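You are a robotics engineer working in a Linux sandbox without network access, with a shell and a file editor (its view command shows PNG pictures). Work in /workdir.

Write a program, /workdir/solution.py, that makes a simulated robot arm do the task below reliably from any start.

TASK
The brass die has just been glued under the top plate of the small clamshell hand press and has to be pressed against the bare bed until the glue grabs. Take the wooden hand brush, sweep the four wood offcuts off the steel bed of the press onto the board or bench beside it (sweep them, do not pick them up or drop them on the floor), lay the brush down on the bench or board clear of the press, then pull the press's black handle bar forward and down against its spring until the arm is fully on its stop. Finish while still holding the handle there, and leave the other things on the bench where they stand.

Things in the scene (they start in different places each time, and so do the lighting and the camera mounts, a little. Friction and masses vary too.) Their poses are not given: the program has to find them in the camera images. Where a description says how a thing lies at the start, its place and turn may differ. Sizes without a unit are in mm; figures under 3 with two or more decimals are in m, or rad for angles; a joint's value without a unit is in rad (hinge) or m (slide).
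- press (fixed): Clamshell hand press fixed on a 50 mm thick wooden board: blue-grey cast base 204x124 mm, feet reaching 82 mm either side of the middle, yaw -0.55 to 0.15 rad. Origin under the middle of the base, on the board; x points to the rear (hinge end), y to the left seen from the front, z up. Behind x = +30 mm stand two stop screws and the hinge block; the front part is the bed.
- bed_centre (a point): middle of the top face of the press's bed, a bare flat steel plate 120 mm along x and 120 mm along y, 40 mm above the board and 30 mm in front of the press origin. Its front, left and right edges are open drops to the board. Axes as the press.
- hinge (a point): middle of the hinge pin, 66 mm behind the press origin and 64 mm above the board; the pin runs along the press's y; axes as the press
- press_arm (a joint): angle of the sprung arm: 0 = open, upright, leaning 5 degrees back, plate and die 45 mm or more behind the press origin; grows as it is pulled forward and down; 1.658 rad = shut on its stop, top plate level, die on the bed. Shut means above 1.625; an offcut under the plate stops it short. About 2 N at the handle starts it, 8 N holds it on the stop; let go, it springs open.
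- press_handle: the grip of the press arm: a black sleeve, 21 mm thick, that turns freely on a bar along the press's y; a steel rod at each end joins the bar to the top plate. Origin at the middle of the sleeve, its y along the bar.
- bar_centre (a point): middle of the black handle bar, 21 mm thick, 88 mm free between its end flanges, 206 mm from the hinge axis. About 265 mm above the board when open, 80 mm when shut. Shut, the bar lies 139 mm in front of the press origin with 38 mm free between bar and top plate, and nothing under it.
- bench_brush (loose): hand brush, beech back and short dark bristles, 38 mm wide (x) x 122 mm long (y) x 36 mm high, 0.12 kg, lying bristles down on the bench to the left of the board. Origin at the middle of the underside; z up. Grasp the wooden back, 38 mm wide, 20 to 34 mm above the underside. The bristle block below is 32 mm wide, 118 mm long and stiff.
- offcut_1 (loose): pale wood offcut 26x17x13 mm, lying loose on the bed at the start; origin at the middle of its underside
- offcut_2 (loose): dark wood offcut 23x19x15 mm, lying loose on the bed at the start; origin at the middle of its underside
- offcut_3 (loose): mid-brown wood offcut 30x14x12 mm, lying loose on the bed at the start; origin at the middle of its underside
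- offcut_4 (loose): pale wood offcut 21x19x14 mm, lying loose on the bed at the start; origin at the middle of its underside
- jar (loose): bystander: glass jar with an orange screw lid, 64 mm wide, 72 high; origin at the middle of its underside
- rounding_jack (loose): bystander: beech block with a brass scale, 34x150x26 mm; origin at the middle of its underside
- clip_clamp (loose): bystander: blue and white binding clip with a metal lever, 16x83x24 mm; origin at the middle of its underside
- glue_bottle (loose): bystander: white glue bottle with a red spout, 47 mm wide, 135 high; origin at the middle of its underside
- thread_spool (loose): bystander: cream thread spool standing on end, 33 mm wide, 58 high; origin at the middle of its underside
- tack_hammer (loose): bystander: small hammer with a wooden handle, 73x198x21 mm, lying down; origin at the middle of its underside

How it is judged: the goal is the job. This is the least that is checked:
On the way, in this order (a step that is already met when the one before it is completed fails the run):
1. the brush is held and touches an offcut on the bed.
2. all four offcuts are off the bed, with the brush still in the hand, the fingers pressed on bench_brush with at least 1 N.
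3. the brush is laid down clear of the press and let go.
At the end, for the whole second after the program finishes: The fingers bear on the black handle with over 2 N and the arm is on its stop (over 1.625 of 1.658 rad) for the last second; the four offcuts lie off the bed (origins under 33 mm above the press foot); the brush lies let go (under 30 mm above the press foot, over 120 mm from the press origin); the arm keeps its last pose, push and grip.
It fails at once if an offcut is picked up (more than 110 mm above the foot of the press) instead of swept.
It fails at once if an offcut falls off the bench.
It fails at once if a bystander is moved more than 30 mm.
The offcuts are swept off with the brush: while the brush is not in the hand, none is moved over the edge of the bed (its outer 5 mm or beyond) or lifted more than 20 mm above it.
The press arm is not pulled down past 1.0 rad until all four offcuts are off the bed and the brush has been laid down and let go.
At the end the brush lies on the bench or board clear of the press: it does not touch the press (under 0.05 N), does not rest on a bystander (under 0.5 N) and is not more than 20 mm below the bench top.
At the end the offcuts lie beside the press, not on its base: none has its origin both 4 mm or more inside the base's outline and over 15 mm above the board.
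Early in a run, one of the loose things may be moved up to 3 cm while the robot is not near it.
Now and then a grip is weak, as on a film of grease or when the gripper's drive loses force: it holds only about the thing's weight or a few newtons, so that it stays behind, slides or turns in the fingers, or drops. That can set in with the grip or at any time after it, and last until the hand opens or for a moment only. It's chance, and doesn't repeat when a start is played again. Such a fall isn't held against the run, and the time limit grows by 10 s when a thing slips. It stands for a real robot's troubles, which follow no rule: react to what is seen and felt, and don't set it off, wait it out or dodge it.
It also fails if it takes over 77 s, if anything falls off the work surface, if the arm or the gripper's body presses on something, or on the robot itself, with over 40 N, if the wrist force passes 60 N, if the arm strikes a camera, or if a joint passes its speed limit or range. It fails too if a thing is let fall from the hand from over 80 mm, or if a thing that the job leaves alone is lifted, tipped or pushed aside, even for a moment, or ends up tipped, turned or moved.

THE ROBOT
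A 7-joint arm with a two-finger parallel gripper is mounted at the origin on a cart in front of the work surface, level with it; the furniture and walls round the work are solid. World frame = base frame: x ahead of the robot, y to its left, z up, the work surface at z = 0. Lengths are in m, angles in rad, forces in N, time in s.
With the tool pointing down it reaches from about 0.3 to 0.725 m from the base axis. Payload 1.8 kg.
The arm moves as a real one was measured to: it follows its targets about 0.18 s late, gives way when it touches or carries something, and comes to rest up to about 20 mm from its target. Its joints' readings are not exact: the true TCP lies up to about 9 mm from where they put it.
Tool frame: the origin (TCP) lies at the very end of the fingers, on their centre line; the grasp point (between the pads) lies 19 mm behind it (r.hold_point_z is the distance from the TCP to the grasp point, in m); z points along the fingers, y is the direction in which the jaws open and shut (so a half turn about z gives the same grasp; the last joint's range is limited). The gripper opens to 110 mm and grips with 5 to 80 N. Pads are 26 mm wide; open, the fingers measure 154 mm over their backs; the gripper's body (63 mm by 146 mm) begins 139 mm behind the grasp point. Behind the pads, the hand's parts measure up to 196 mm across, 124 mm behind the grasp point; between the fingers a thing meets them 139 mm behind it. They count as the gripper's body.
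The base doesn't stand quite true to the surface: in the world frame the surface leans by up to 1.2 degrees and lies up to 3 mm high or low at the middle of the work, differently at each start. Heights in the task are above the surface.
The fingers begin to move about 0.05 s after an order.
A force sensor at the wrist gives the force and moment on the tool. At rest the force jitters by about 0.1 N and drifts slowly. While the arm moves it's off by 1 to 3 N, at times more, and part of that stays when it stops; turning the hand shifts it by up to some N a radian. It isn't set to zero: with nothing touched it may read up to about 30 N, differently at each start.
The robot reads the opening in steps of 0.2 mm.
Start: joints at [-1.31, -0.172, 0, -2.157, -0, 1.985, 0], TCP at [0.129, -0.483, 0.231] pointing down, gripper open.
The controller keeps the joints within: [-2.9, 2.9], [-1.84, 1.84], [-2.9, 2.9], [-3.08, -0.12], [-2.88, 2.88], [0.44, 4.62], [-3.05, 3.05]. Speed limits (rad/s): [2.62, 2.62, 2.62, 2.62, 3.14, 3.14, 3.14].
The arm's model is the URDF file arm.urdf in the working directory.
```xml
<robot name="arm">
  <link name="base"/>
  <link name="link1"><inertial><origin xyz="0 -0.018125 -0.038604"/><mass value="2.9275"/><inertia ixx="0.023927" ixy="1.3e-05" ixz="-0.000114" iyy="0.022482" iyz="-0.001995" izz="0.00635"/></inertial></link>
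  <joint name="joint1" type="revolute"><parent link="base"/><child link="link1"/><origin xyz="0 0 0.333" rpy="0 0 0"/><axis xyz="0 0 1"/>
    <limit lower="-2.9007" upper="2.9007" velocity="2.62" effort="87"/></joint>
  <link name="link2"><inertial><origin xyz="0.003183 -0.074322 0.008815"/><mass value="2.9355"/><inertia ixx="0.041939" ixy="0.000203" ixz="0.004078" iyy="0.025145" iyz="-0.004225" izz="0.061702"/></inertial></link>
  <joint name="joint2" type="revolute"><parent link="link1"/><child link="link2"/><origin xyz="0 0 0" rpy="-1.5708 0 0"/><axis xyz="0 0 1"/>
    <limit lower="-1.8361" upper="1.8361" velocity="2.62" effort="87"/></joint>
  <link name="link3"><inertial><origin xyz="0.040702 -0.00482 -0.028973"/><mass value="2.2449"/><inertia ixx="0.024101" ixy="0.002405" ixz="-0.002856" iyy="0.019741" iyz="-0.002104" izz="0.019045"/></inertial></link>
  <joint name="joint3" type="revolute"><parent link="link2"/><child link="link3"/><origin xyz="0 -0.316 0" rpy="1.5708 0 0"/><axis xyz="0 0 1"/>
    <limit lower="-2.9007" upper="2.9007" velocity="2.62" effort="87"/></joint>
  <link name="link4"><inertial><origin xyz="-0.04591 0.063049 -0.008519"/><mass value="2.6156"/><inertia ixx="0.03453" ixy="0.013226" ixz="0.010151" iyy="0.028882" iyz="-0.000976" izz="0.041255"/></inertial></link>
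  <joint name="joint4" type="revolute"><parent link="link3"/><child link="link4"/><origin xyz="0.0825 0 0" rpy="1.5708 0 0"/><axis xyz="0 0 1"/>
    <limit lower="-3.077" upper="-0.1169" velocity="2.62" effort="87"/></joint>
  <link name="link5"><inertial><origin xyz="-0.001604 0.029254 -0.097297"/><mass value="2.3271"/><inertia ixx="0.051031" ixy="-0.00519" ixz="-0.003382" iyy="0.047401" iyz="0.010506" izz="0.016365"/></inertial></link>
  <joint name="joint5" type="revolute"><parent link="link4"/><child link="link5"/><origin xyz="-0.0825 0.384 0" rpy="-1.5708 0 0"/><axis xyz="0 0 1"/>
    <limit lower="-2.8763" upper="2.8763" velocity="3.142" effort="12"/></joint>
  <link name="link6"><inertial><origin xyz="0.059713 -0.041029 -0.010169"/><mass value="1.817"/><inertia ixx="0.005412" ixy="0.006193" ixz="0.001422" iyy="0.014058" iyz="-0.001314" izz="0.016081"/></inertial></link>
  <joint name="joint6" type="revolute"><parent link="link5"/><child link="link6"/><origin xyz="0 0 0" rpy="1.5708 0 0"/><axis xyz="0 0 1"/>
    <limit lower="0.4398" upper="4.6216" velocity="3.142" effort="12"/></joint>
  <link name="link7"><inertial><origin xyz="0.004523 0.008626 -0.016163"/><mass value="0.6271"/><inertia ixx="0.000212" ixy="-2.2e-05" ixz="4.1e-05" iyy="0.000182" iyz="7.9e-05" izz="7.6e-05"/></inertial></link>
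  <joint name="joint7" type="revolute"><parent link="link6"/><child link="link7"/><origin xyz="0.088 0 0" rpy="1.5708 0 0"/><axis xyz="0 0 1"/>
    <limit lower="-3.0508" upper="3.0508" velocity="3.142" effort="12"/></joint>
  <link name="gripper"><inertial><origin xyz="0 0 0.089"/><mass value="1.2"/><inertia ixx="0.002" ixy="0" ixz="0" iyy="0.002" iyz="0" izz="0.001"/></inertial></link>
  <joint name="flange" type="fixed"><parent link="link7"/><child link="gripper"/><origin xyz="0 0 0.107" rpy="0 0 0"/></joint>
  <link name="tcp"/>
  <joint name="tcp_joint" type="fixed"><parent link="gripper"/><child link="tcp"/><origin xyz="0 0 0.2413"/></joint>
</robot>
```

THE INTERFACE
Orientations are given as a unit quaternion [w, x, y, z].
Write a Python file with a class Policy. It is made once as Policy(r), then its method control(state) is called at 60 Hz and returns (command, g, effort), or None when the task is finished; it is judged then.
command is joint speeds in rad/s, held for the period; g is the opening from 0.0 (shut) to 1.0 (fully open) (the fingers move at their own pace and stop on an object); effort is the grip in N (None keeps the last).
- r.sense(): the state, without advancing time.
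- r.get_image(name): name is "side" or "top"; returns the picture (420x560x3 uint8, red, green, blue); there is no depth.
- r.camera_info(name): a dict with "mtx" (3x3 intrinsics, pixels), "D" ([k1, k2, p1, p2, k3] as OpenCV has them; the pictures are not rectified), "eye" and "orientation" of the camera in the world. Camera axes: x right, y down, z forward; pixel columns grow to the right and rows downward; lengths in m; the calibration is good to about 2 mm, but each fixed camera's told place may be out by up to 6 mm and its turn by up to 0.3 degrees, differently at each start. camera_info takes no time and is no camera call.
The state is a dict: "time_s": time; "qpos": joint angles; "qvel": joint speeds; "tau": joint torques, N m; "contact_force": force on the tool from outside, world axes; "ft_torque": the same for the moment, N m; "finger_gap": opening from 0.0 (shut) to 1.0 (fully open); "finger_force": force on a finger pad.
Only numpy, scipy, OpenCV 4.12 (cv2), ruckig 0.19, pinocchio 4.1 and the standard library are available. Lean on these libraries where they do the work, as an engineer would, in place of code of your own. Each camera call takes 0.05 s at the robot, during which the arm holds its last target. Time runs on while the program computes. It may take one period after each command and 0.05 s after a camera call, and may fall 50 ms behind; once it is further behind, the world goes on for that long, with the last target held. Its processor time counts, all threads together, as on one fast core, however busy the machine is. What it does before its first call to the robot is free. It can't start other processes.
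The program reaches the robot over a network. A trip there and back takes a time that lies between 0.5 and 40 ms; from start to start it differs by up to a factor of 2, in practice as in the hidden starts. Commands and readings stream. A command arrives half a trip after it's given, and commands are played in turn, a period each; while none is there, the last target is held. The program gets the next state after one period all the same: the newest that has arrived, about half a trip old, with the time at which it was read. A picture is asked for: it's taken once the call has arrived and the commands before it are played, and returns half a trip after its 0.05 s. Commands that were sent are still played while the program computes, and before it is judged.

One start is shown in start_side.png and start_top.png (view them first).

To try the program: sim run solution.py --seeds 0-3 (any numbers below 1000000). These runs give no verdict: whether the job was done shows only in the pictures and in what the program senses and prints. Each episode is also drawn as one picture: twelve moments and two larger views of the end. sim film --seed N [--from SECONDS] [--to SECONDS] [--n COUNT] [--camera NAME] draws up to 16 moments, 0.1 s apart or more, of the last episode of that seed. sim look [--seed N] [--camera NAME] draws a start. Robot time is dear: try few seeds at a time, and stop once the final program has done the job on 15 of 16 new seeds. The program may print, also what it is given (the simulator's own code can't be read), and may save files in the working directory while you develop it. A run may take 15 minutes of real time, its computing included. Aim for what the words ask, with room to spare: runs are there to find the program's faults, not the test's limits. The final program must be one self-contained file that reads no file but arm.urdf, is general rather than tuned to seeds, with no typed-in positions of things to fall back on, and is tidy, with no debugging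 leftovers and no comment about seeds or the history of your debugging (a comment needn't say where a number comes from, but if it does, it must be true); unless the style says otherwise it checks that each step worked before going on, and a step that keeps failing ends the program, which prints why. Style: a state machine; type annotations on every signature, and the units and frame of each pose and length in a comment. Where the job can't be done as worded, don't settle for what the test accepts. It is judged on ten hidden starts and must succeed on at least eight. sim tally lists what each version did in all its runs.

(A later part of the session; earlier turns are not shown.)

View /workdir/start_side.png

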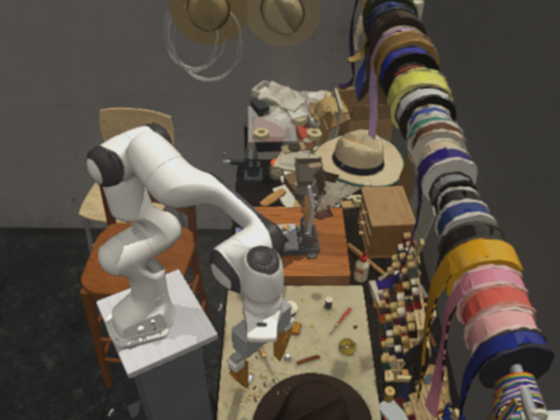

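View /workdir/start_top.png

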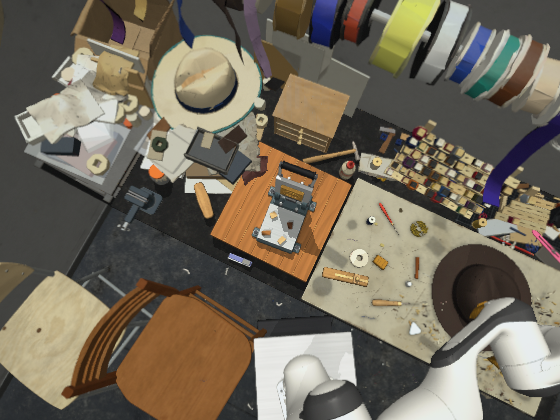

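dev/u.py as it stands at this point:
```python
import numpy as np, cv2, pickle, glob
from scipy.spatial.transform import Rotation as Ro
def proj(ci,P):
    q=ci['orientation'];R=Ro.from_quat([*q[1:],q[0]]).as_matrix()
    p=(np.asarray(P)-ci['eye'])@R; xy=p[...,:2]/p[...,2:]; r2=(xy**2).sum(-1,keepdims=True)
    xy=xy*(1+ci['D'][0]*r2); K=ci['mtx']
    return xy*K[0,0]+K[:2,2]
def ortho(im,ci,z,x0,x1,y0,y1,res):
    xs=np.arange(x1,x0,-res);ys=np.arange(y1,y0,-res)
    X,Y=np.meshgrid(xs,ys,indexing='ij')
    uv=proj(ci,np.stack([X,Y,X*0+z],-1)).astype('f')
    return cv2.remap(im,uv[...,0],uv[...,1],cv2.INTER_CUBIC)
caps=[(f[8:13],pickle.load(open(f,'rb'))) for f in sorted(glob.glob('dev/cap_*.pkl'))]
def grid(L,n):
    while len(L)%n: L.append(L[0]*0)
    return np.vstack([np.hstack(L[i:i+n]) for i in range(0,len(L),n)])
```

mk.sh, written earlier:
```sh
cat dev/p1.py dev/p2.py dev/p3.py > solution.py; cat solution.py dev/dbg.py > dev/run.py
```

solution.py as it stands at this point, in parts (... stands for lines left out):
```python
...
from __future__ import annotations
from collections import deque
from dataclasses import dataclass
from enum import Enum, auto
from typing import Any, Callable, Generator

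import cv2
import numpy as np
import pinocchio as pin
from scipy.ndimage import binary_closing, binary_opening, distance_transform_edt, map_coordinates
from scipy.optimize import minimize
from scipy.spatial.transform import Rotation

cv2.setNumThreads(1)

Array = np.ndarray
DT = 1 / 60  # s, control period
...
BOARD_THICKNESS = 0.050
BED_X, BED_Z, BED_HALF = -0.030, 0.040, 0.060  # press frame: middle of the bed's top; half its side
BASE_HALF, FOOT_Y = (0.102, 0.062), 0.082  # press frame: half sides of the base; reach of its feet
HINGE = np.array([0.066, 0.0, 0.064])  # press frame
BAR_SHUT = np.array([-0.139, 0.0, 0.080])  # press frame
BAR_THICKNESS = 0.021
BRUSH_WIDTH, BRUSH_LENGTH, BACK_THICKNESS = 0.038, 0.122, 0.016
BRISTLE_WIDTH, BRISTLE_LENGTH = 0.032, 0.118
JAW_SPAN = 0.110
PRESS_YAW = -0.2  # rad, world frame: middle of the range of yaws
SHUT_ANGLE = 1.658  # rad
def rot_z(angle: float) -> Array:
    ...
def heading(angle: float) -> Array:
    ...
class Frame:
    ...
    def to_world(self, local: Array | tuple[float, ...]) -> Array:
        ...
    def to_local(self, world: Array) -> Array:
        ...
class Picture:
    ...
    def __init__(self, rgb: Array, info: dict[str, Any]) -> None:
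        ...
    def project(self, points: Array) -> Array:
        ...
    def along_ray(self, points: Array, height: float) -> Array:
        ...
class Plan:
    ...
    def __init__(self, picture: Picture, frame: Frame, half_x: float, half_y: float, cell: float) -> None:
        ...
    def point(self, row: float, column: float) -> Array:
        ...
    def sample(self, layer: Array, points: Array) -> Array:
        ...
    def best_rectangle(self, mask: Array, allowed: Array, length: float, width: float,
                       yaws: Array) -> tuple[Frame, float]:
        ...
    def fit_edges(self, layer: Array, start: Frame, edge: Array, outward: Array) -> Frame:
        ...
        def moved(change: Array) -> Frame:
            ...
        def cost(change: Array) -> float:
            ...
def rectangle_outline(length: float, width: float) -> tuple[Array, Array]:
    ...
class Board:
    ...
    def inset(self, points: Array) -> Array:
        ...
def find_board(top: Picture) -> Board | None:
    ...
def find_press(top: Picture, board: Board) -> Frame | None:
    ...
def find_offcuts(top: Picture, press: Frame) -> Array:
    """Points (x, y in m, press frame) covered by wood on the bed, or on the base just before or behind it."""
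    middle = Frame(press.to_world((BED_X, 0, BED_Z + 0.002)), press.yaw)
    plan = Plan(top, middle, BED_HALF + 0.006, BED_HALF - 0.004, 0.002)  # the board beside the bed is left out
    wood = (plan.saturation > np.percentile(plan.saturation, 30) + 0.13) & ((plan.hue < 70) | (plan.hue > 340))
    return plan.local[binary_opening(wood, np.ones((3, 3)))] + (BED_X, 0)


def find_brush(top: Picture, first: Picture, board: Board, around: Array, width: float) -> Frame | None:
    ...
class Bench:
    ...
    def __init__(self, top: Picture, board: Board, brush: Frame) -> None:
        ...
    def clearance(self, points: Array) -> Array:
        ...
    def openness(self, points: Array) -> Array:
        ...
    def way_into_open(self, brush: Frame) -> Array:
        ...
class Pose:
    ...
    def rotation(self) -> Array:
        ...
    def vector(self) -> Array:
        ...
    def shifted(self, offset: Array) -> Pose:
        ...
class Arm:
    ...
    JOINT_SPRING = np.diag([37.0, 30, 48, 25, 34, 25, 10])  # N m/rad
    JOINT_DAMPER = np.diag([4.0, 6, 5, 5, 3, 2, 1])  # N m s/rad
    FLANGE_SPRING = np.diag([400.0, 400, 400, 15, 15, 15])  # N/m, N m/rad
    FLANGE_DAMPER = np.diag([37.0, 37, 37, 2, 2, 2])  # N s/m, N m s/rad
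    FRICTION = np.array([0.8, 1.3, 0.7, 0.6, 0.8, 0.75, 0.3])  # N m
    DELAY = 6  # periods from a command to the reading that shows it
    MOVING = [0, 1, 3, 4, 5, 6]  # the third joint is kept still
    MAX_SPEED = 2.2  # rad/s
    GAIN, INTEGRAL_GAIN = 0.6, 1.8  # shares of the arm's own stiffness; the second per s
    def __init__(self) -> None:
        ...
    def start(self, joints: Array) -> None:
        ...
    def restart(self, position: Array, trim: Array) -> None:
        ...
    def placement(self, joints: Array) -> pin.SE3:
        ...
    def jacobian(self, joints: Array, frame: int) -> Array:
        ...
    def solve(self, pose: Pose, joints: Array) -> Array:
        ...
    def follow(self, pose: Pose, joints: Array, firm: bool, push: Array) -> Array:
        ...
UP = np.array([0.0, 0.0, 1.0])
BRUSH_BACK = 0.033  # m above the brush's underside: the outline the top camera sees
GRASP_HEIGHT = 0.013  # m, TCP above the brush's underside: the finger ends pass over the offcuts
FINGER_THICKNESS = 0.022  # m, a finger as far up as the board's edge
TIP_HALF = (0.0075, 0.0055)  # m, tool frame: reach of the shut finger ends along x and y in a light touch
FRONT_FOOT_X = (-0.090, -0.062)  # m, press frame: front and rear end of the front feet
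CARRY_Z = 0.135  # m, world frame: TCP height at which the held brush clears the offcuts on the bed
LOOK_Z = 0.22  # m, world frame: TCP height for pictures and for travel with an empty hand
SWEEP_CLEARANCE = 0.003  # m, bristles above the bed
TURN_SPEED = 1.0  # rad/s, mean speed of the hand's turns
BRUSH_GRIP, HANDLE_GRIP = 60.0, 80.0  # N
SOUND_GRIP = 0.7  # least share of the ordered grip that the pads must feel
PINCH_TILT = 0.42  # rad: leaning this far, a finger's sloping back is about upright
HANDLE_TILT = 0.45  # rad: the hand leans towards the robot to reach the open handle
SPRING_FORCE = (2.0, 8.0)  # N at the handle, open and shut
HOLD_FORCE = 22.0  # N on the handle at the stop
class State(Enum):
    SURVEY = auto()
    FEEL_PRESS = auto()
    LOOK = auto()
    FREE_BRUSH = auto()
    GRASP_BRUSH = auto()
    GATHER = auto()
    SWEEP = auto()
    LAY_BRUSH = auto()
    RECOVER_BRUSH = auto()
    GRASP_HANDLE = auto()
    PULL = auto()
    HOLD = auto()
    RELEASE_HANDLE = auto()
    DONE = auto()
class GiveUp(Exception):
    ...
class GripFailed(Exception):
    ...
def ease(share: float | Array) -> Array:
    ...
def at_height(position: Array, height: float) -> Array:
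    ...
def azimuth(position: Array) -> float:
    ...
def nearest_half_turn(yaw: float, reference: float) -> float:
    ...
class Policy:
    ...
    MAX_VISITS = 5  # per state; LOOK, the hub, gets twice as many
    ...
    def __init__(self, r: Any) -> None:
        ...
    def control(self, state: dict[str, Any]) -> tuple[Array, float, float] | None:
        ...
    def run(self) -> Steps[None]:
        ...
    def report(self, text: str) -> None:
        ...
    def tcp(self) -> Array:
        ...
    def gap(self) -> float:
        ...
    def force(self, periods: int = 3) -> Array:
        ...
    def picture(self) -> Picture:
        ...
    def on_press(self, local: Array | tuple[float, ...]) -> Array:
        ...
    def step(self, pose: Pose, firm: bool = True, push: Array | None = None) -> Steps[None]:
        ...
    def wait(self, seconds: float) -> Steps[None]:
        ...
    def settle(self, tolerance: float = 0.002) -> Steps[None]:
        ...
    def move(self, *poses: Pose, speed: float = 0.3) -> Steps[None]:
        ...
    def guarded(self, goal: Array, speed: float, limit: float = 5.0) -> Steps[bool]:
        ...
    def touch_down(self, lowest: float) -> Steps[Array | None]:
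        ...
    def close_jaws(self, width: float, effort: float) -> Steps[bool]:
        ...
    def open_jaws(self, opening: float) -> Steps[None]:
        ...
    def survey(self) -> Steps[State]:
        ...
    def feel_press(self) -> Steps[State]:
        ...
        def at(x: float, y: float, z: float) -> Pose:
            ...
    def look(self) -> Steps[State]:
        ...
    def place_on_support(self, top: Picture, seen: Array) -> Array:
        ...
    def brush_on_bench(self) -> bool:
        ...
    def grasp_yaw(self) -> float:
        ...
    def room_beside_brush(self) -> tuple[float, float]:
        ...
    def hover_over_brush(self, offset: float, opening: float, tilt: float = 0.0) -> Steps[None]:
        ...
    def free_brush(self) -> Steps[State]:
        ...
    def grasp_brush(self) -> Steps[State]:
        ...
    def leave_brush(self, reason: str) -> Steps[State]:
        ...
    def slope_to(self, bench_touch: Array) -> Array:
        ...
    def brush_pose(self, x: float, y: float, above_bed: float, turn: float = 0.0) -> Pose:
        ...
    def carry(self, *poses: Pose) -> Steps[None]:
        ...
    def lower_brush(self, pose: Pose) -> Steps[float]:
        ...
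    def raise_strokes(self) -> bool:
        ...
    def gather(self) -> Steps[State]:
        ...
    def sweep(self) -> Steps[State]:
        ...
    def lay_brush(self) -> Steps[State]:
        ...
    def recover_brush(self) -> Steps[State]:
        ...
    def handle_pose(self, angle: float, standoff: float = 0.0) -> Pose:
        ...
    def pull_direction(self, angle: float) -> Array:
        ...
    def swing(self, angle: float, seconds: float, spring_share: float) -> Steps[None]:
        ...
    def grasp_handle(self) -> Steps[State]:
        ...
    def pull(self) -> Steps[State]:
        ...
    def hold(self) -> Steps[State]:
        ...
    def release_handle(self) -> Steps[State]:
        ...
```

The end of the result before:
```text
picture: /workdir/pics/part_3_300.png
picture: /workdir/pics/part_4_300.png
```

```bash
cd /workdir && cat dev/run.py > dev/run_cut.py && cat >> dev/run_cut.py <<'E'

_Q=Policy
class Policy(_Q):
    def grasp_brush(s):
        if s.laid:
            print(s.offcuts.round(3).tolist())
            return State.DONE
        return (yield from super().grasp_brush())
E
sim run dev/run_cut.py --seeds 300
```

```text
seed 300: ran (33.2 s, 0.12 s of it while the program computed)
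  peaks (forces smoothed over 0.04 s; joint_speed as a share of its limit): {'wrist_N': 11.99, 'joint_speed': 0.68}
  printed:
    key 24502
      9.1 s  LOOK
     20.3 s  SWEEP
     30.3 s  LOOK
    [[0.03, -0.034], [0.03, -0.032], [0.03, -0.03], [0.03, -0.028], [0.03, -0.026], [0.03, -0.024], [0.032, -0.034], [0.032, -0.032], [0.032, -0.03], [0.032, -0.028], [0.032, -0.026], [0.032, -0.024], [0.032, -0.022], [0.032, -0.02], [0.034, -0.034], [0.034, -0.032], [0.034, -0.03], [0.034, -0.028], [0.034, -0.026], [0.034, -0.024], [0.034, -0.022], [0.034, -0.02], [0.036, -0.034], [0.036, -0.032], [0.036, -0.03], [0.036, -0.028], [0.036, -0.026], [0.036, -0.024], [0.036, -0.022], [0.036, -0.02]]
     31.7 s  done: the press is held shut
    err [6.4 3.3 0. ] cam [0.  3.4 0. ] press [ 0.016  0.006 -0.   ] -0.53
    side -1.0 touch [ 0.4897 -0.0402  0.0515] slope [0.0011 0.0062 0.    ] hang 0.0133 depth [-0.0947  0.3153  0.1024] F [-17.4   1.5   1.2] gap 0.0700 0.0
seed 300 drawn, picture: /workdir/pics/film_59_300.png
1 run
```

```bash
cd /workdir && cat > dev/z.py <<'E'
import sys;sys.path.insert(0,'.');sys.path.insert(0,'dev')
from solution import *
from u import grid
import pickle
L=[]
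for k in sys.argv[1:]:
    d=pickle.load(open(f'dev/log_{k}.pkl','rb'));P=Frame(*d['press']);F=Frame(P.to_world((-.02,-.02,.04)),P.yaw)
    for x in [i[2:] for i in d['ims'][1:3]]+[d['side']]:
        o=Plan(Picture(*x),F,.11,.11,.0004).rgb[::-1,::-1,::-1];o=(255*(o/255)**.75).astype('u1').copy();L.append(o)
cv2.imwrite('dev/b.png',grid(L,3))
E
python3 dev/z.py 24502
```

View /workdir/dev/b.png

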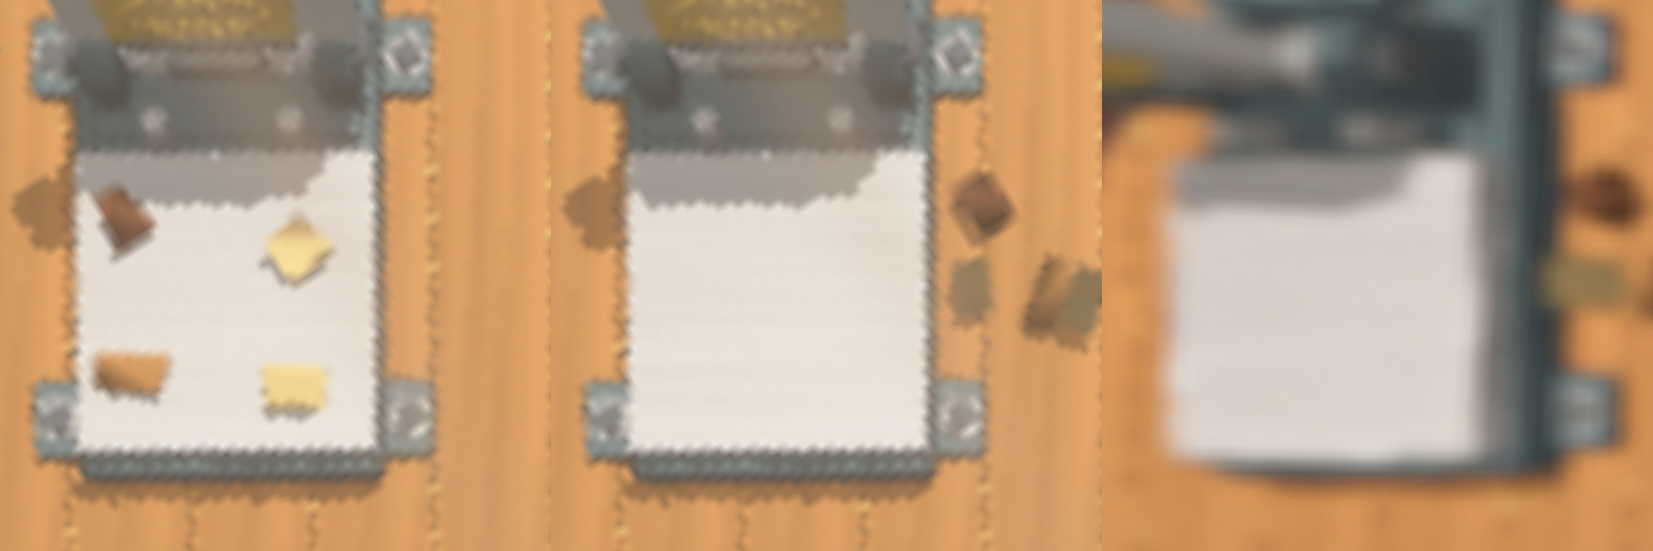

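```bash
cd /workdir && ls dev/*.pkl | tr '\n' ' '; ls dev; cat dev/cap.py; cat > dev/st.py <<'E'
import sys;sys.path.insert(0,'.');sys.path.insert(0,'dev')
from solution import *
from scipy.ndimage import label
import pickle,glob
def stats(top,press):
    middle = Frame(press.to_world((BED_X, 0, BED_Z + 0.002)), press.yaw)
    plan = Plan(top, middle, BED_HALF + 0.006, BED_HALF - 0.004, 0.002)
    b=np.percentile(plan.saturation, 30)
    ex=(plan.saturation-b)*((plan.hue < 70) | (plan.hue > 340))
    core=cv2.erode(ex,np.ones((3,3)))
    lab,n=label(binary_opening(ex>.09,np.ones((3,3))))
    return '%.2f | '%b+' '.join('%.2f(x%d,n%d)'%(core[lab==i].max(),1e3*(plan.local[lab==i][:,0].mean()+BED_X),(lab==i).sum()) for i in range(1,n+1))
for f in sorted(glob.glob('dev/log_*.pkl')):
    d=pickle.load(open(f,'rb'))
    if not isinstance(d,dict) or 'ims' not in d: continue
    P=Frame(*d['press'])
    for im in d['ims']:
        if im[0]=='LOOK': print(f[8:13],'%4.0f'%im[1],stats(Picture(*im[2:]),P))
E
python3 dev/st.py
```

```text
dev/cap_24242.pkl dev/cap_24374.pkl dev/cap_24706.pkl dev/cap_25281.pkl dev/cap_25582.pkl dev/cap_25815.pkl dev/cap_26196.pkl dev/cap_26686.pkl dev/cap_26851.pkl dev/cap_27536.pkl dev/cap_28171.pkl dev/cap_28683.pkl dev/cap_29070.pkl dev/cap_29858.pkl dev/cap_30049.pkl dev/cap_30544.pkl dev/exp.pkl dev/log_23276.pkl dev/log_24296.pkl dev/log_24374.pkl dev/log_24502.pkl dev/log_24706.pkl dev/log_25137.pkl dev/log_25359.pkl dev/log_25815.pkl dev/log_26196.pkl dev/log_26625.pkl dev/log_27025.pkl dev/log_28171.pkl dev/log_28182.pkl dev/log_28640.pkl dev/log_30049.pkl dev/log_30544.pkl a.png
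an.py
an2.py
an3.py
b.png
bv.py
c.png
cap.py
cap_24242.pkl
cap_24374.pkl
cap_24706.pkl
cap_25281.pkl
cap_25582.pkl
cap_25815.pkl
cap_26196.pkl
cap_26686.pkl
cap_26851.pkl
cap_27536.pkl
cap_28171.pkl
cap_28683.pkl
cap_29070.pkl
cap_29858.pkl
cap_30049.pkl
cap_30544.pkl
cv.py
dbg.py
exp.pkl
exp.py
fin.py
go.sh
inj.py
log_23276.pkl
log_24296.pkl
log_24374.pkl
log_24502.pkl
log_24706.pkl
log_25137.pkl
log_25359.pkl
log_25815.pkl
log_26196.pkl
log_26625.pkl
log_27025.pkl
log_28171.pkl
log_28182.pkl
log_28640.pkl
log_30049.pkl
log_30544.pkl
mk.sh
osim.py
out_300
out_301
out_302
out_303
p1.py
p2.py
p3.py
run.py
run_cut.py
run_inj.py
show.py
tv.py
u.py
z.py
import numpy as np, cv2, pickle, os, time
class Policy:
    def __init__(s,r):
        d={n:(r.get_image(n),r.camera_info(n)) for n in('top','side')}
        d['top2']=r.get_image('top')
        k='%05d'%int(d['top'][1]['eye'][0]*1e5)
        pickle.dump(d,open(f'dev/cap_{k}.pkl','wb'))
        print(k)
    def control(s,st): return None
23276   10 0.02 | 0.61(x-76,n88) 0.41(x-67,n115) 0.42(x-16,n128) 0.60(x-9,n121)
23276   31 0.02 | 
24296   10 0.06 | 0.46(x-70,n140) 0.56(x-57,n100) 0.46(x-4,n136) 0.61(x0,n146)
24296   17 0.06 | 0.46(x-70,n142) 0.58(x-57,n99) 0.46(x-5,n139) 0.61(x0,n147)
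24296   25 0.06 | 0.45(x-70,n140) 0.57(x-57,n99) 0.45(x-5,n139) 0.61(x0,n146)
24296   46 0.06 | 
24374    7 0.04 | 0.60(x-61,n134) 0.45(x-54,n127) 0.41(x-3,n142) 0.59(x-2,n100)
24374   26 0.04 | 
24502   11 0.10 | 0.38(x-65,n128) 0.54(x-59,n131) 0.38(x-10,n135) 0.48(x2,n108) 0.16(x29,n130)
24502   32 0.09 | 0.15(x29,n120)
24706   11 0.03 | 0.60(x-74,n134) 0.58(x-54,n93) 0.42(x-20,n136) 0.43(x-3,n128)
24706   19 0.03 | 0.60(x-74,n134) 0.58(x-54,n94) 0.43(x-20,n136) 0.43(x-3,n129)
24706   40 0.03 | 
25137   11 0.02 | 0.57(x-77,n94) 0.43(x-63,n119) 0.41(x-11,n136) 0.60(x-5,n123)
25137   19 0.02 | 0.56(x-77,n94) 0.43(x-63,n119) 0.41(x-11,n136) 0.60(x-5,n123)
25137   40 0.02 | 
25359   10 0.02 | 0.60(x-60,n85) 0.38(x-56,n116) 0.61(x-14,n124) 0.38(x-14,n127)
25359   32 0.02 | 
25815   10 0.01 | 0.65(x-79,n130) 0.63(x-78,n92) 0.39(x-11,n118) 0.45(x-10,n114)
25815   32 0.01 | 
26196   11 0.07 | 0.38(x-70,n133) 0.42(x-62,n129) 0.57(x-9,n108) 0.58(x5,n124)
26196   20 0.07 | 0.39(x-70,n134) 0.42(x-62,n129) 0.57(x-9,n108) 0.58(x5,n124)
26196   41 0.07 | 
26625   11 0.07 | 0.55(x-60,n131) 0.40(x-61,n122) 0.39(x-5,n139) 0.46(x3,n99) 0.11(x34,n9)
26625   33 0.07 | 0.09(x34,n9)
27025   12 0.02 | 0.41(x-68,n139) 0.59(x-61,n134) 0.59(x-17,n90) 0.42(x-1,n133)
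27025   33 0.02 | 
28171   10 0.03 | 0.60(x-64,n119) 0.43(x-57,n122) 0.42(x2,n133) 0.58(x3,n99)
28171   31 0.03 | 0.60(x-48,n239) 0.58(x0,n198)
28171   48 0.02 | 
28182   11 0.03 | 0.32(x-68,n118) 0.60(x-62,n133) 0.40(x-10,n118) 0.58(x-8,n93)
28182   33 0.03 | 
28640   10 0.00 | 0.60(x-63,n134) 0.42(x-53,n120) 0.52(x-10,n101) 0.43(x3,n135)
28640   31 0.00 | 
30049   11 0.02 | 0.61(x-63,n93) 0.34(x-51,n116) 0.61(x-9,n127) 0.40(x4,n118)
30049   16 0.02 | 0.61(x-63,n91) 0.34(x-51,n115) 0.61(x-9,n127) 0.40(x4,n118)
30049   24 0.02 | 0.61(x-63,n93) 0.34(x-51,n117) 0.61(x-9,n127) 0.40(x4,n118)
30049   46 0.02 | 
30544   11 0.09 | 0.41(x-69,n128) 0.58(x-63,n136) 0.43(x-6,n134) 0.55(x-1,n99)
30544   34 0.09 |
```

```bash
cd /workdir && python3 - <<'E'
s=open('dev/p1.py').read()
def rep(a,b):
    global s
    assert s.count(a)==1,a
    s=s.replace(a,b)
rep("""    wood = (plan.saturation > np.percentile(plan.saturation, 30) + 0.13) & ((plan.hue < 70) | (plan.hue > 340))
    return plan.local[binary_opening(wood, np.ones((3, 3)))] + (BED_X, 0)""","""    warmth = (plan.saturation - np.percentile(plan.saturation, 30)) * ((plan.hue < 70) | (plan.hue > 340))
    # A lamp's glint on the metal is warm too, but only wood has a strongly coloured core.
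    core, warm = (binary_opening(warmth > least, np.ones((3, 3))) for least in (0.24, 0.13))
    return plan.local[binary_dilation(core, iterations=3, mask=warm)] + (BED_X, 0)""")
rep("import binary_closing, binary_opening,","import binary_closing, binary_dilation, binary_opening,")
open('dev/p1.py','w').write(s)
E
cp solution.py dev/old.py; sh dev/mk.sh; awk 'length>120' solution.py
cat > dev/st2.py <<'E'
import sys;sys.path.insert(0,'.');sys.path.insert(0,'dev')
from solution import *
import old,pickle,glob
def f(o): return '%4d '%len(o)+(str((1e3*np.r_[o.min(0),o.max(0)]).round().astype(int)) if len(o) else '')
for g in sorted(glob.glob('dev/log_*.pkl')):
    d=pickle.load(open(g,'rb'));P=Frame(*d['press'])
    for im in d['ims']:
        if im[0]=='LOOK': t=Picture(*im[2:]);print(g[8:13],f(find_offcuts(t,P)),'|',f(old.find_offcuts(t,P)))
E
python3 dev/st2.py
for s in 301:33.5 302:31.0 303:39.9; do sim film --seed ${s%:*} --from ${s#*:} --to $(echo "${s#*:}+0.1"|bc -l 2>/dev/null || python3 -c "print(${s#*:}+.1)") --n 1 --camera top; done
```

```text
23276  414 [-84 -50   6  44] |  414 [-84 -50   6  44]
23276    0  |    0 
24296  484 [-82 -30   8  54] |  484 [-82 -30   8  54]
24296  490 [-84 -30   8  54] |  490 [-84 -30   8  54]
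24296  480 [-82 -30   8  54] |  480 [-82 -30   8  54]
24296    0  |    0 
24374  456 [-72 -34   6  50] |  456 [-72 -34   6  50]
24374    0  |    0 
24502  470 [-74 -42  14  52] |  509 [-74 -42  36  52]
24502    0  |   30 [ 30 -34  36 -20]
24706  446 [-90 -38   8  54] |  446 [-90 -38   8  54]
24706  445 [-90 -38   8  54] |  445 [-90 -38   8  54]
24706    0  |    0 
25137  422 [-86 -46   8  32] |  422 [-86 -46   8  32]
25137  420 [-86 -46   8  32] |  420 [-86 -46   8  32]
25137    0  |    0 
25359  425 [-70 -54  -4  44] |  425 [-70 -54  -4  44]
25359    0  |    0 
25815  427 [-92 -40   0  52] |  427 [-92 -40   0  52]
25815    0  |    0 
26196  455 [-84 -38  20  46] |  455 [-84 -38  20  46]
26196  457 [-84 -38  20  46] |  457 [-84 -38  20  46]
26196    0  |    0 
26625  435 [-74 -48  14  42] |  435 [-74 -48  14  42]
26625    0  |    0 
27025  463 [-82 -34  10  48] |  463 [-82 -34  10  48]
27025    0  |    0 
28171  434 [-78 -38  14  52] |  434 [-78 -38  14  52]
28171  406 [-60 -56  12 -16] |  406 [-60 -56  12 -16]
28171    0  |    0 
28182  429 [-82 -48   2  32] |  429 [-82 -48   2  32]
28182    0  |    0 
28640  442 [-70 -50  16  42] |  442 [-70 -50  16  42]
28640    0  |    0 
30049  425 [-74 -36  16  50] |  425 [-74 -36  16  50]
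30049  426 [-74 -36  16  50] |  426 [-74 -36  16  50]
30049  426 [-74 -36  16  50] |  426 [-74 -36  16  50]
30049    0  |    0 
30544  469 [-82 -54   8  38] |  469 [-82 -54   8  38]
30544    0  |    0 
picture: /workdir/pics/part_5_301.png
picture: /workdir/pics/part_6_302.png
picture: /workdir/pics/part_7_303.png
```

```bash
cd /workdir && cat > dev/chk.py <<'E'
import sys,re,subprocess,cv2,numpy as np
rows=[]
for s in sys.argv[1:]:
    o=open(f'dev/out_{s}').read()
    t=float(re.findall(r'([\d.]+) s  (?:GRASP_HANDLE)',o)[0])
    end=cv2.imread(re.findall(r'picture: (\S+)',o)[0])
    def film(c):
        p=subprocess.run(f'sim film --seed {s} --from {t-.1:.1f} --to {t:.1f} --n 1 --camera {c}',shell=True,capture_output=True,text=True).stdout
        return cv2.imread(re.findall(r'picture: (\S+)',p)[0])
    a,b=film('top'),film('side')
    R=lambda x:cv2.resize(x,(480,400),interpolation=cv2.INTER_CUBIC)
    r=np.hstack([R(a[140:320,180:396]),R(b[190:340,220:400]),R(end[675+120:675+320,160:400]),R(end[675+150:675+350,780:1020])])
    r=(255*(r/255)**.8).astype('u1').copy();cv2.putText(r,s,(5,25),0,.9,(0,255,0),2);rows.append(r)
cv2.imwrite('dev/c.png',np.vstack(rows))
E
python3 dev/chk.py 301 302 303
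```

View /workdir/dev/c.png

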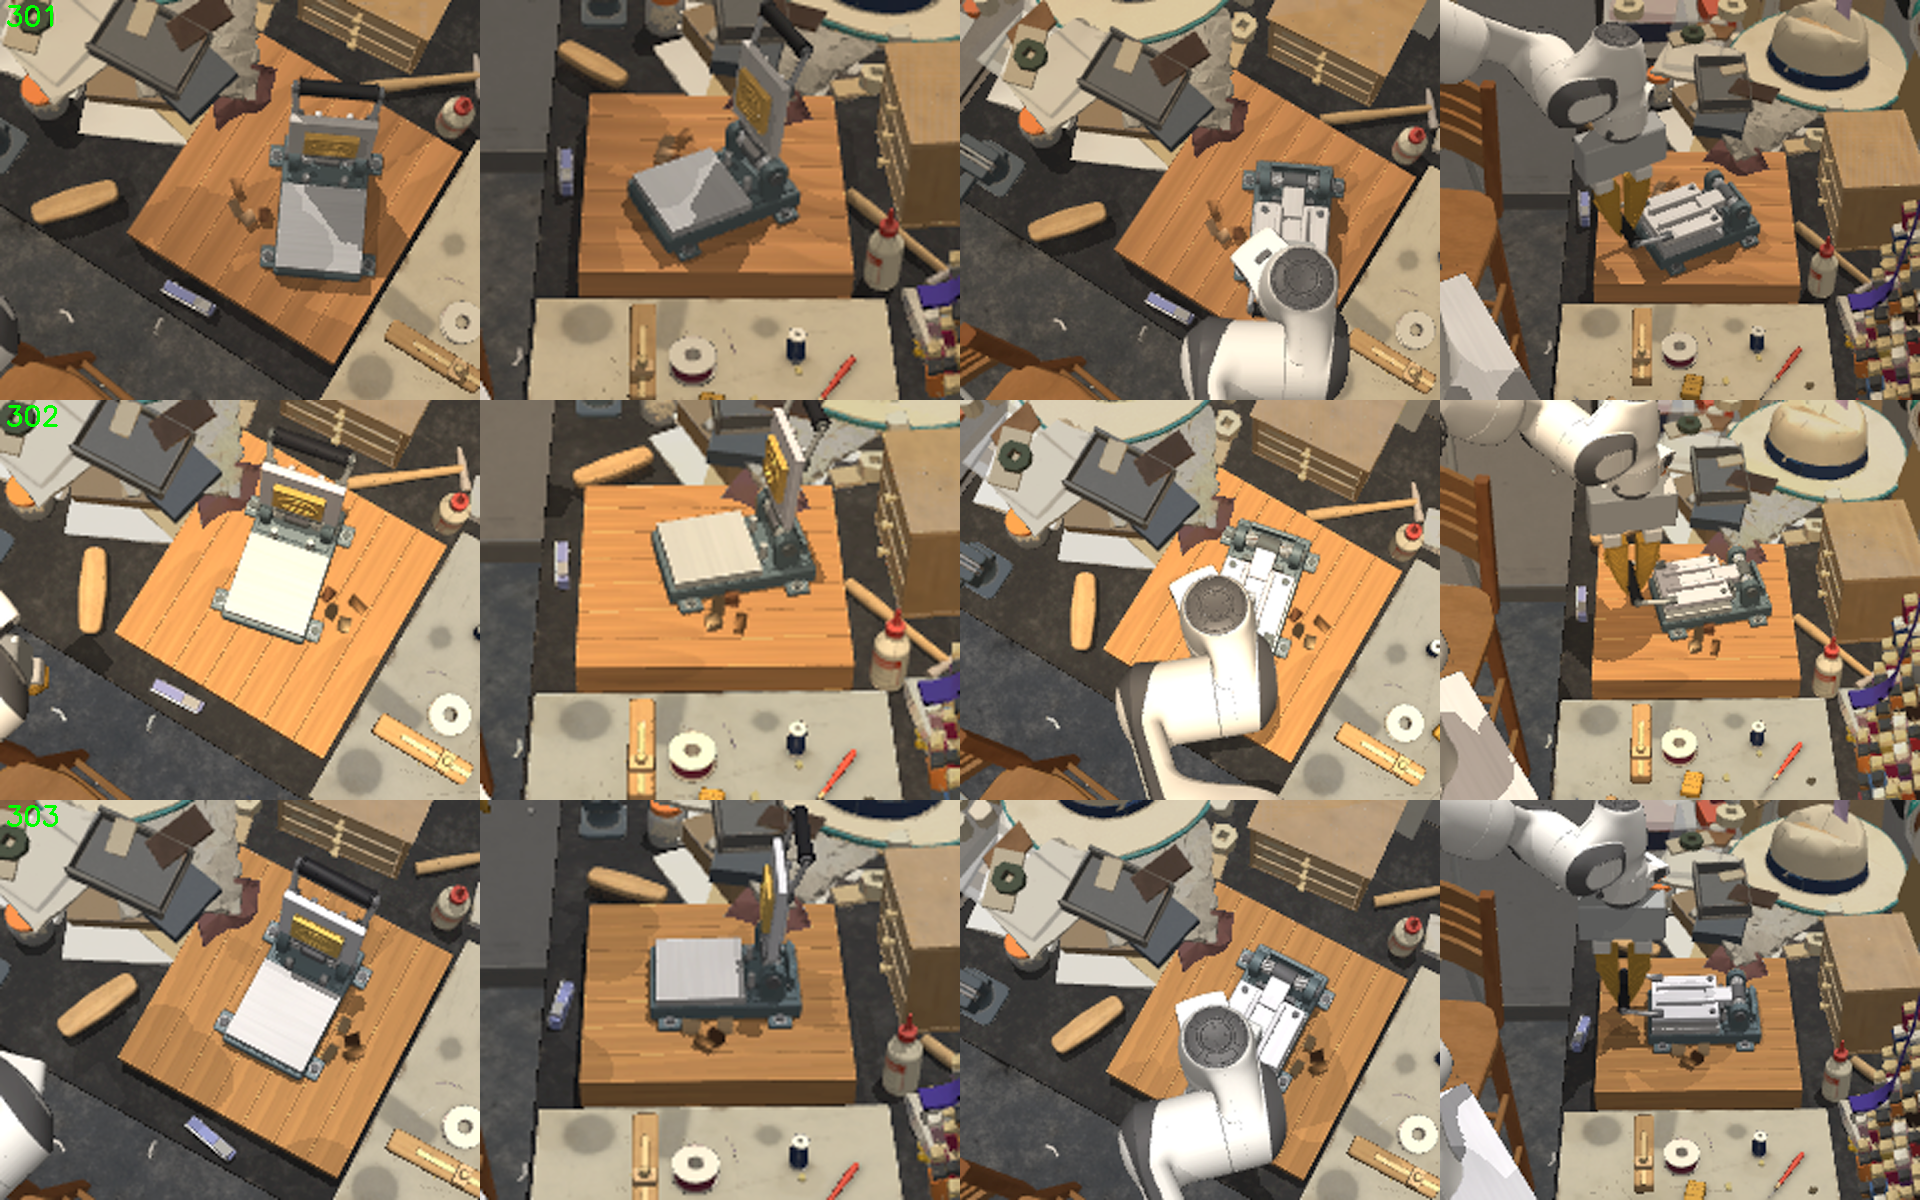

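```bash
cd /workdir && mkdir -p dev/oldcap && mv dev/cap_*.pkl dev/oldcap/ && seq 400 423 | xargs -P4 -I{} sh -c "sim run dev/cap.py --seeds {} > dev/capout_{} 2>&1"; cat > dev/st3.py <<'E'
import sys;sys.path.insert(0,'.');sys.path.insert(0,'dev')
from solution import *
from u import grid
from scipy.ndimage import label
import pickle,glob,re
def stats(top,press):
    middle = Frame(press.to_world((BED_X, 0, BED_Z + 0.002)), press.yaw)
    plan = Plan(top, middle, BED_HALF + 0.006, BED_HALF - 0.004, 0.002)
    b=np.percentile(plan.saturation, 30)
    ex=(plan.saturation-b)*((plan.hue < 70) | (plan.hue > 340))
    core=cv2.erode(ex,np.ones((3,3)))
    lab,n=label(binary_opening(ex>.09,np.ones((3,3))))
    return '%.2f | '%b+' '.join('%.2f(x%d)'%(core[lab==i].max(),1e3*(plan.local[lab==i][:,0].mean()+BED_X)) for i in range(1,n+1))
L=[]
for s in range(400,424):
    k=re.search(r'^\s+(\d{5})$',open(f'dev/capout_{s}').read(),re.M)[1]
    d=pickle.load(open(f'dev/cap_{k}.pkl','rb'));t=Picture(*d['top'])
    b=find_board(t);p=b and find_press(t,b)
    h=b.frame.to_world((-b.half[0]/2,b.half[1]+.1,0));br=find_brush(t,t,b,at_height(h,BRUSH_BACK),BRUSH_WIDTH)
    if not(p and br): print(s,'FAIL',b,p,br);continue
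    P=Policy.__new__(Policy);P.board,P.press,P.brush=b,p,br;P.bench=Bench(t,b,br)
    print(s,b.half.round(3),'%.2f'%p.yaw,np.round(P.room_beside_brush(),3),(P.bench.way_into_open(br)*1e3).round()[:2],stats(t,p))
    im=cv2.resize(t.rgb[...,::-1],None,fx=2,fy=2,interpolation=cv2.INTER_CUBIC)
    def rect(f,hx,hy,c): cv2.polylines(im,[((t.project(f.to_world([(x*hx,y*hy,0) for x,y in((1,1),(1,-1),(-1,-1),(-1,1))]))*2+.5)*8).astype(np.int32)],True,c,1,cv2.LINE_AA,3)
    rect(b.frame,*b.half,(255,0,0));rect(Frame(p.to_world((BED_X,0,BED_Z)),p.yaw),.06,.06,(0,0,255));rect(br,.061,.019,(0,255,0))
    c=(t.project(b.frame.to_world((0,.07,0)))*2).astype(int);o=im[c[1]-160:c[1]+160,c[0]-170:c[0]+170].copy();cv2.putText(o,str(s),(5,20),0,.6,(0,255,0),2);L.append(o)
cv2.imwrite('dev/b.png',grid(L,6))
E
python3 dev/st3.py
```

View /workdir/dev/b.png

```text
400 [0.183 0.177] -0.54 [0.068 0.04 ] [-5. 10.] 0.09 | 0.57(x-75) 0.38(x-64) 0.56(x-4) 0.34(x-1)
401 [0.181 0.176] -0.10 [0.036 0.068] [-35.  10.] 0.01 | 0.44(x-67) 0.47(x-63) 0.57(x-8) 0.44(x-7)
402 [0.182 0.175] -0.49 [0.068 0.068] [0. 0.] 0.09 | 0.39(x-68) 0.54(x-56) 0.49(x-13) 0.38(x-4)
403 [0.181 0.175] -0.08 [0.034 0.068] [-35.   5.] 0.01 | 0.38(x-79) 0.33(x-63) 0.61(x-15) 0.55(x-7)
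404 [0.181 0.174] -0.32 [0.034 0.05 ] [-40.  30.] 0.03 | 0.60(x-76) 0.44(x-69) 0.40(x-22) 0.60(x1)
405 [0.182 0.175] -0.08 [0.068 0.068] [0. 0.] 0.01 | 0.38(x-76) 0.41(x-65) 0.61(x-12) 0.60(x-4)
406 [0.181 0.175] -0.35 [0.068 0.068] [0. 0.] 0.06 | 0.44(x-54) 0.57(x-53) 0.42(x-3) 0.60(x1)
407 [0.182 0.176] -0.35 [0.068 0.068] [-5.  5.] 0.02 | 0.41(x-77) 0.45(x-74) 0.61(x-7) 0.60(x5)
408 [0.181 0.175] -0.70 [0.068 0.068] [-15. -15.] 0.04 | 0.44(x-66) 0.50(x-52) 0.42(x-8) 0.58(x-3)
409 [0.181 0.175] -0.10 [0.068 0.068] [ 0. -5.] 0.08 | 0.56(x-73) 0.56(x-64) 0.42(x-12) 0.41(x4)
410 [0.181 0.176] -0.39 [0.048 0.068] [-20.   5.] 0.02 | 0.60(x-68) 0.60(x-58) 0.31(x-17) 0.35(x-9)
411 [0.182 0.175] -0.18 [0.034 0.068] [-45.  10.] 0.02 | 0.31(x-59) 0.62(x-61) 0.60(x-17) 0.42(x-14)
412 [0.181 0.175] -0.63 [0.068 0.054] [-20.   0.] 0.01 | 0.41(x-62) 0.59(x-61) 0.42(x-13) 0.60(x-17)
413 [0.182 0.177] -0.65 [0.068 0.068] [0. 0.] 0.02 | 0.59(x-68) 0.40(x-52) 0.31(x-20) 0.59(x-11)
414 [0.183 0.176] -0.35 [0.04 0.05] [-25.  15.] 0.02 | 0.55(x-67) 0.31(x-59) 0.56(x-19) 0.40(x-6) 0.10(x33)
415 [0.182 0.176] -0.32 [0.068 0.068] [0. 0.] 0.06 | 0.40(x-57) 0.39(x-50) 0.56(x-4) 0.56(x-4)
416 [0.182 0.175] -0.30 [0.068 0.06 ] [-5. 10.] 0.08 | 0.58(x-77) 0.39(x-72) 0.58(x-16) 0.45(x-19)
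417 [0.182 0.175] -0.42 [0.068 0.068] [0. 0.] 0.01 | 0.42(x-72) 0.61(x-54) 0.55(x-7) 0.40(x6)
418 [0.183 0.176] -0.50 [0.068 0.034] [10. 15.] 0.03 | 0.61(x-75) 0.39(x-61) 0.45(x-15) 0.59(x-13)
419 [0.182 0.173] -0.59 [0.068 0.068] [0. 0.] 0.04 | 0.56(x-65) 0.39(x-60) 0.37(x-8) 0.50(x0)
420 [0.182 0.176] -0.41 [0.068 0.068] [0. 0.] 0.07 | 0.43(x-62) 0.60(x-53) 0.59(x-13) 0.40(x3)
421 [0.181 0.176] -0.10 [0.068 0.068] [-5. 15.] 0.03 | 0.38(x-77) 0.33(x-70) 0.63(x-8) 0.64(x-4)
422 [0.181 0.175] -0.53 [0.068 0.068] [0. 0.] 0.02 | 0.60(x-75) 0.60(x-58) 0.41(x-17) 0.41(x0)
423 [0.18  0.174] -0.33 [0.068 0.068] [0. 0.] 0.02 | 0.28(x-67) 0.41(x-66) 0.58(x-8) 0.54(x-13) 0.11(x34)
```

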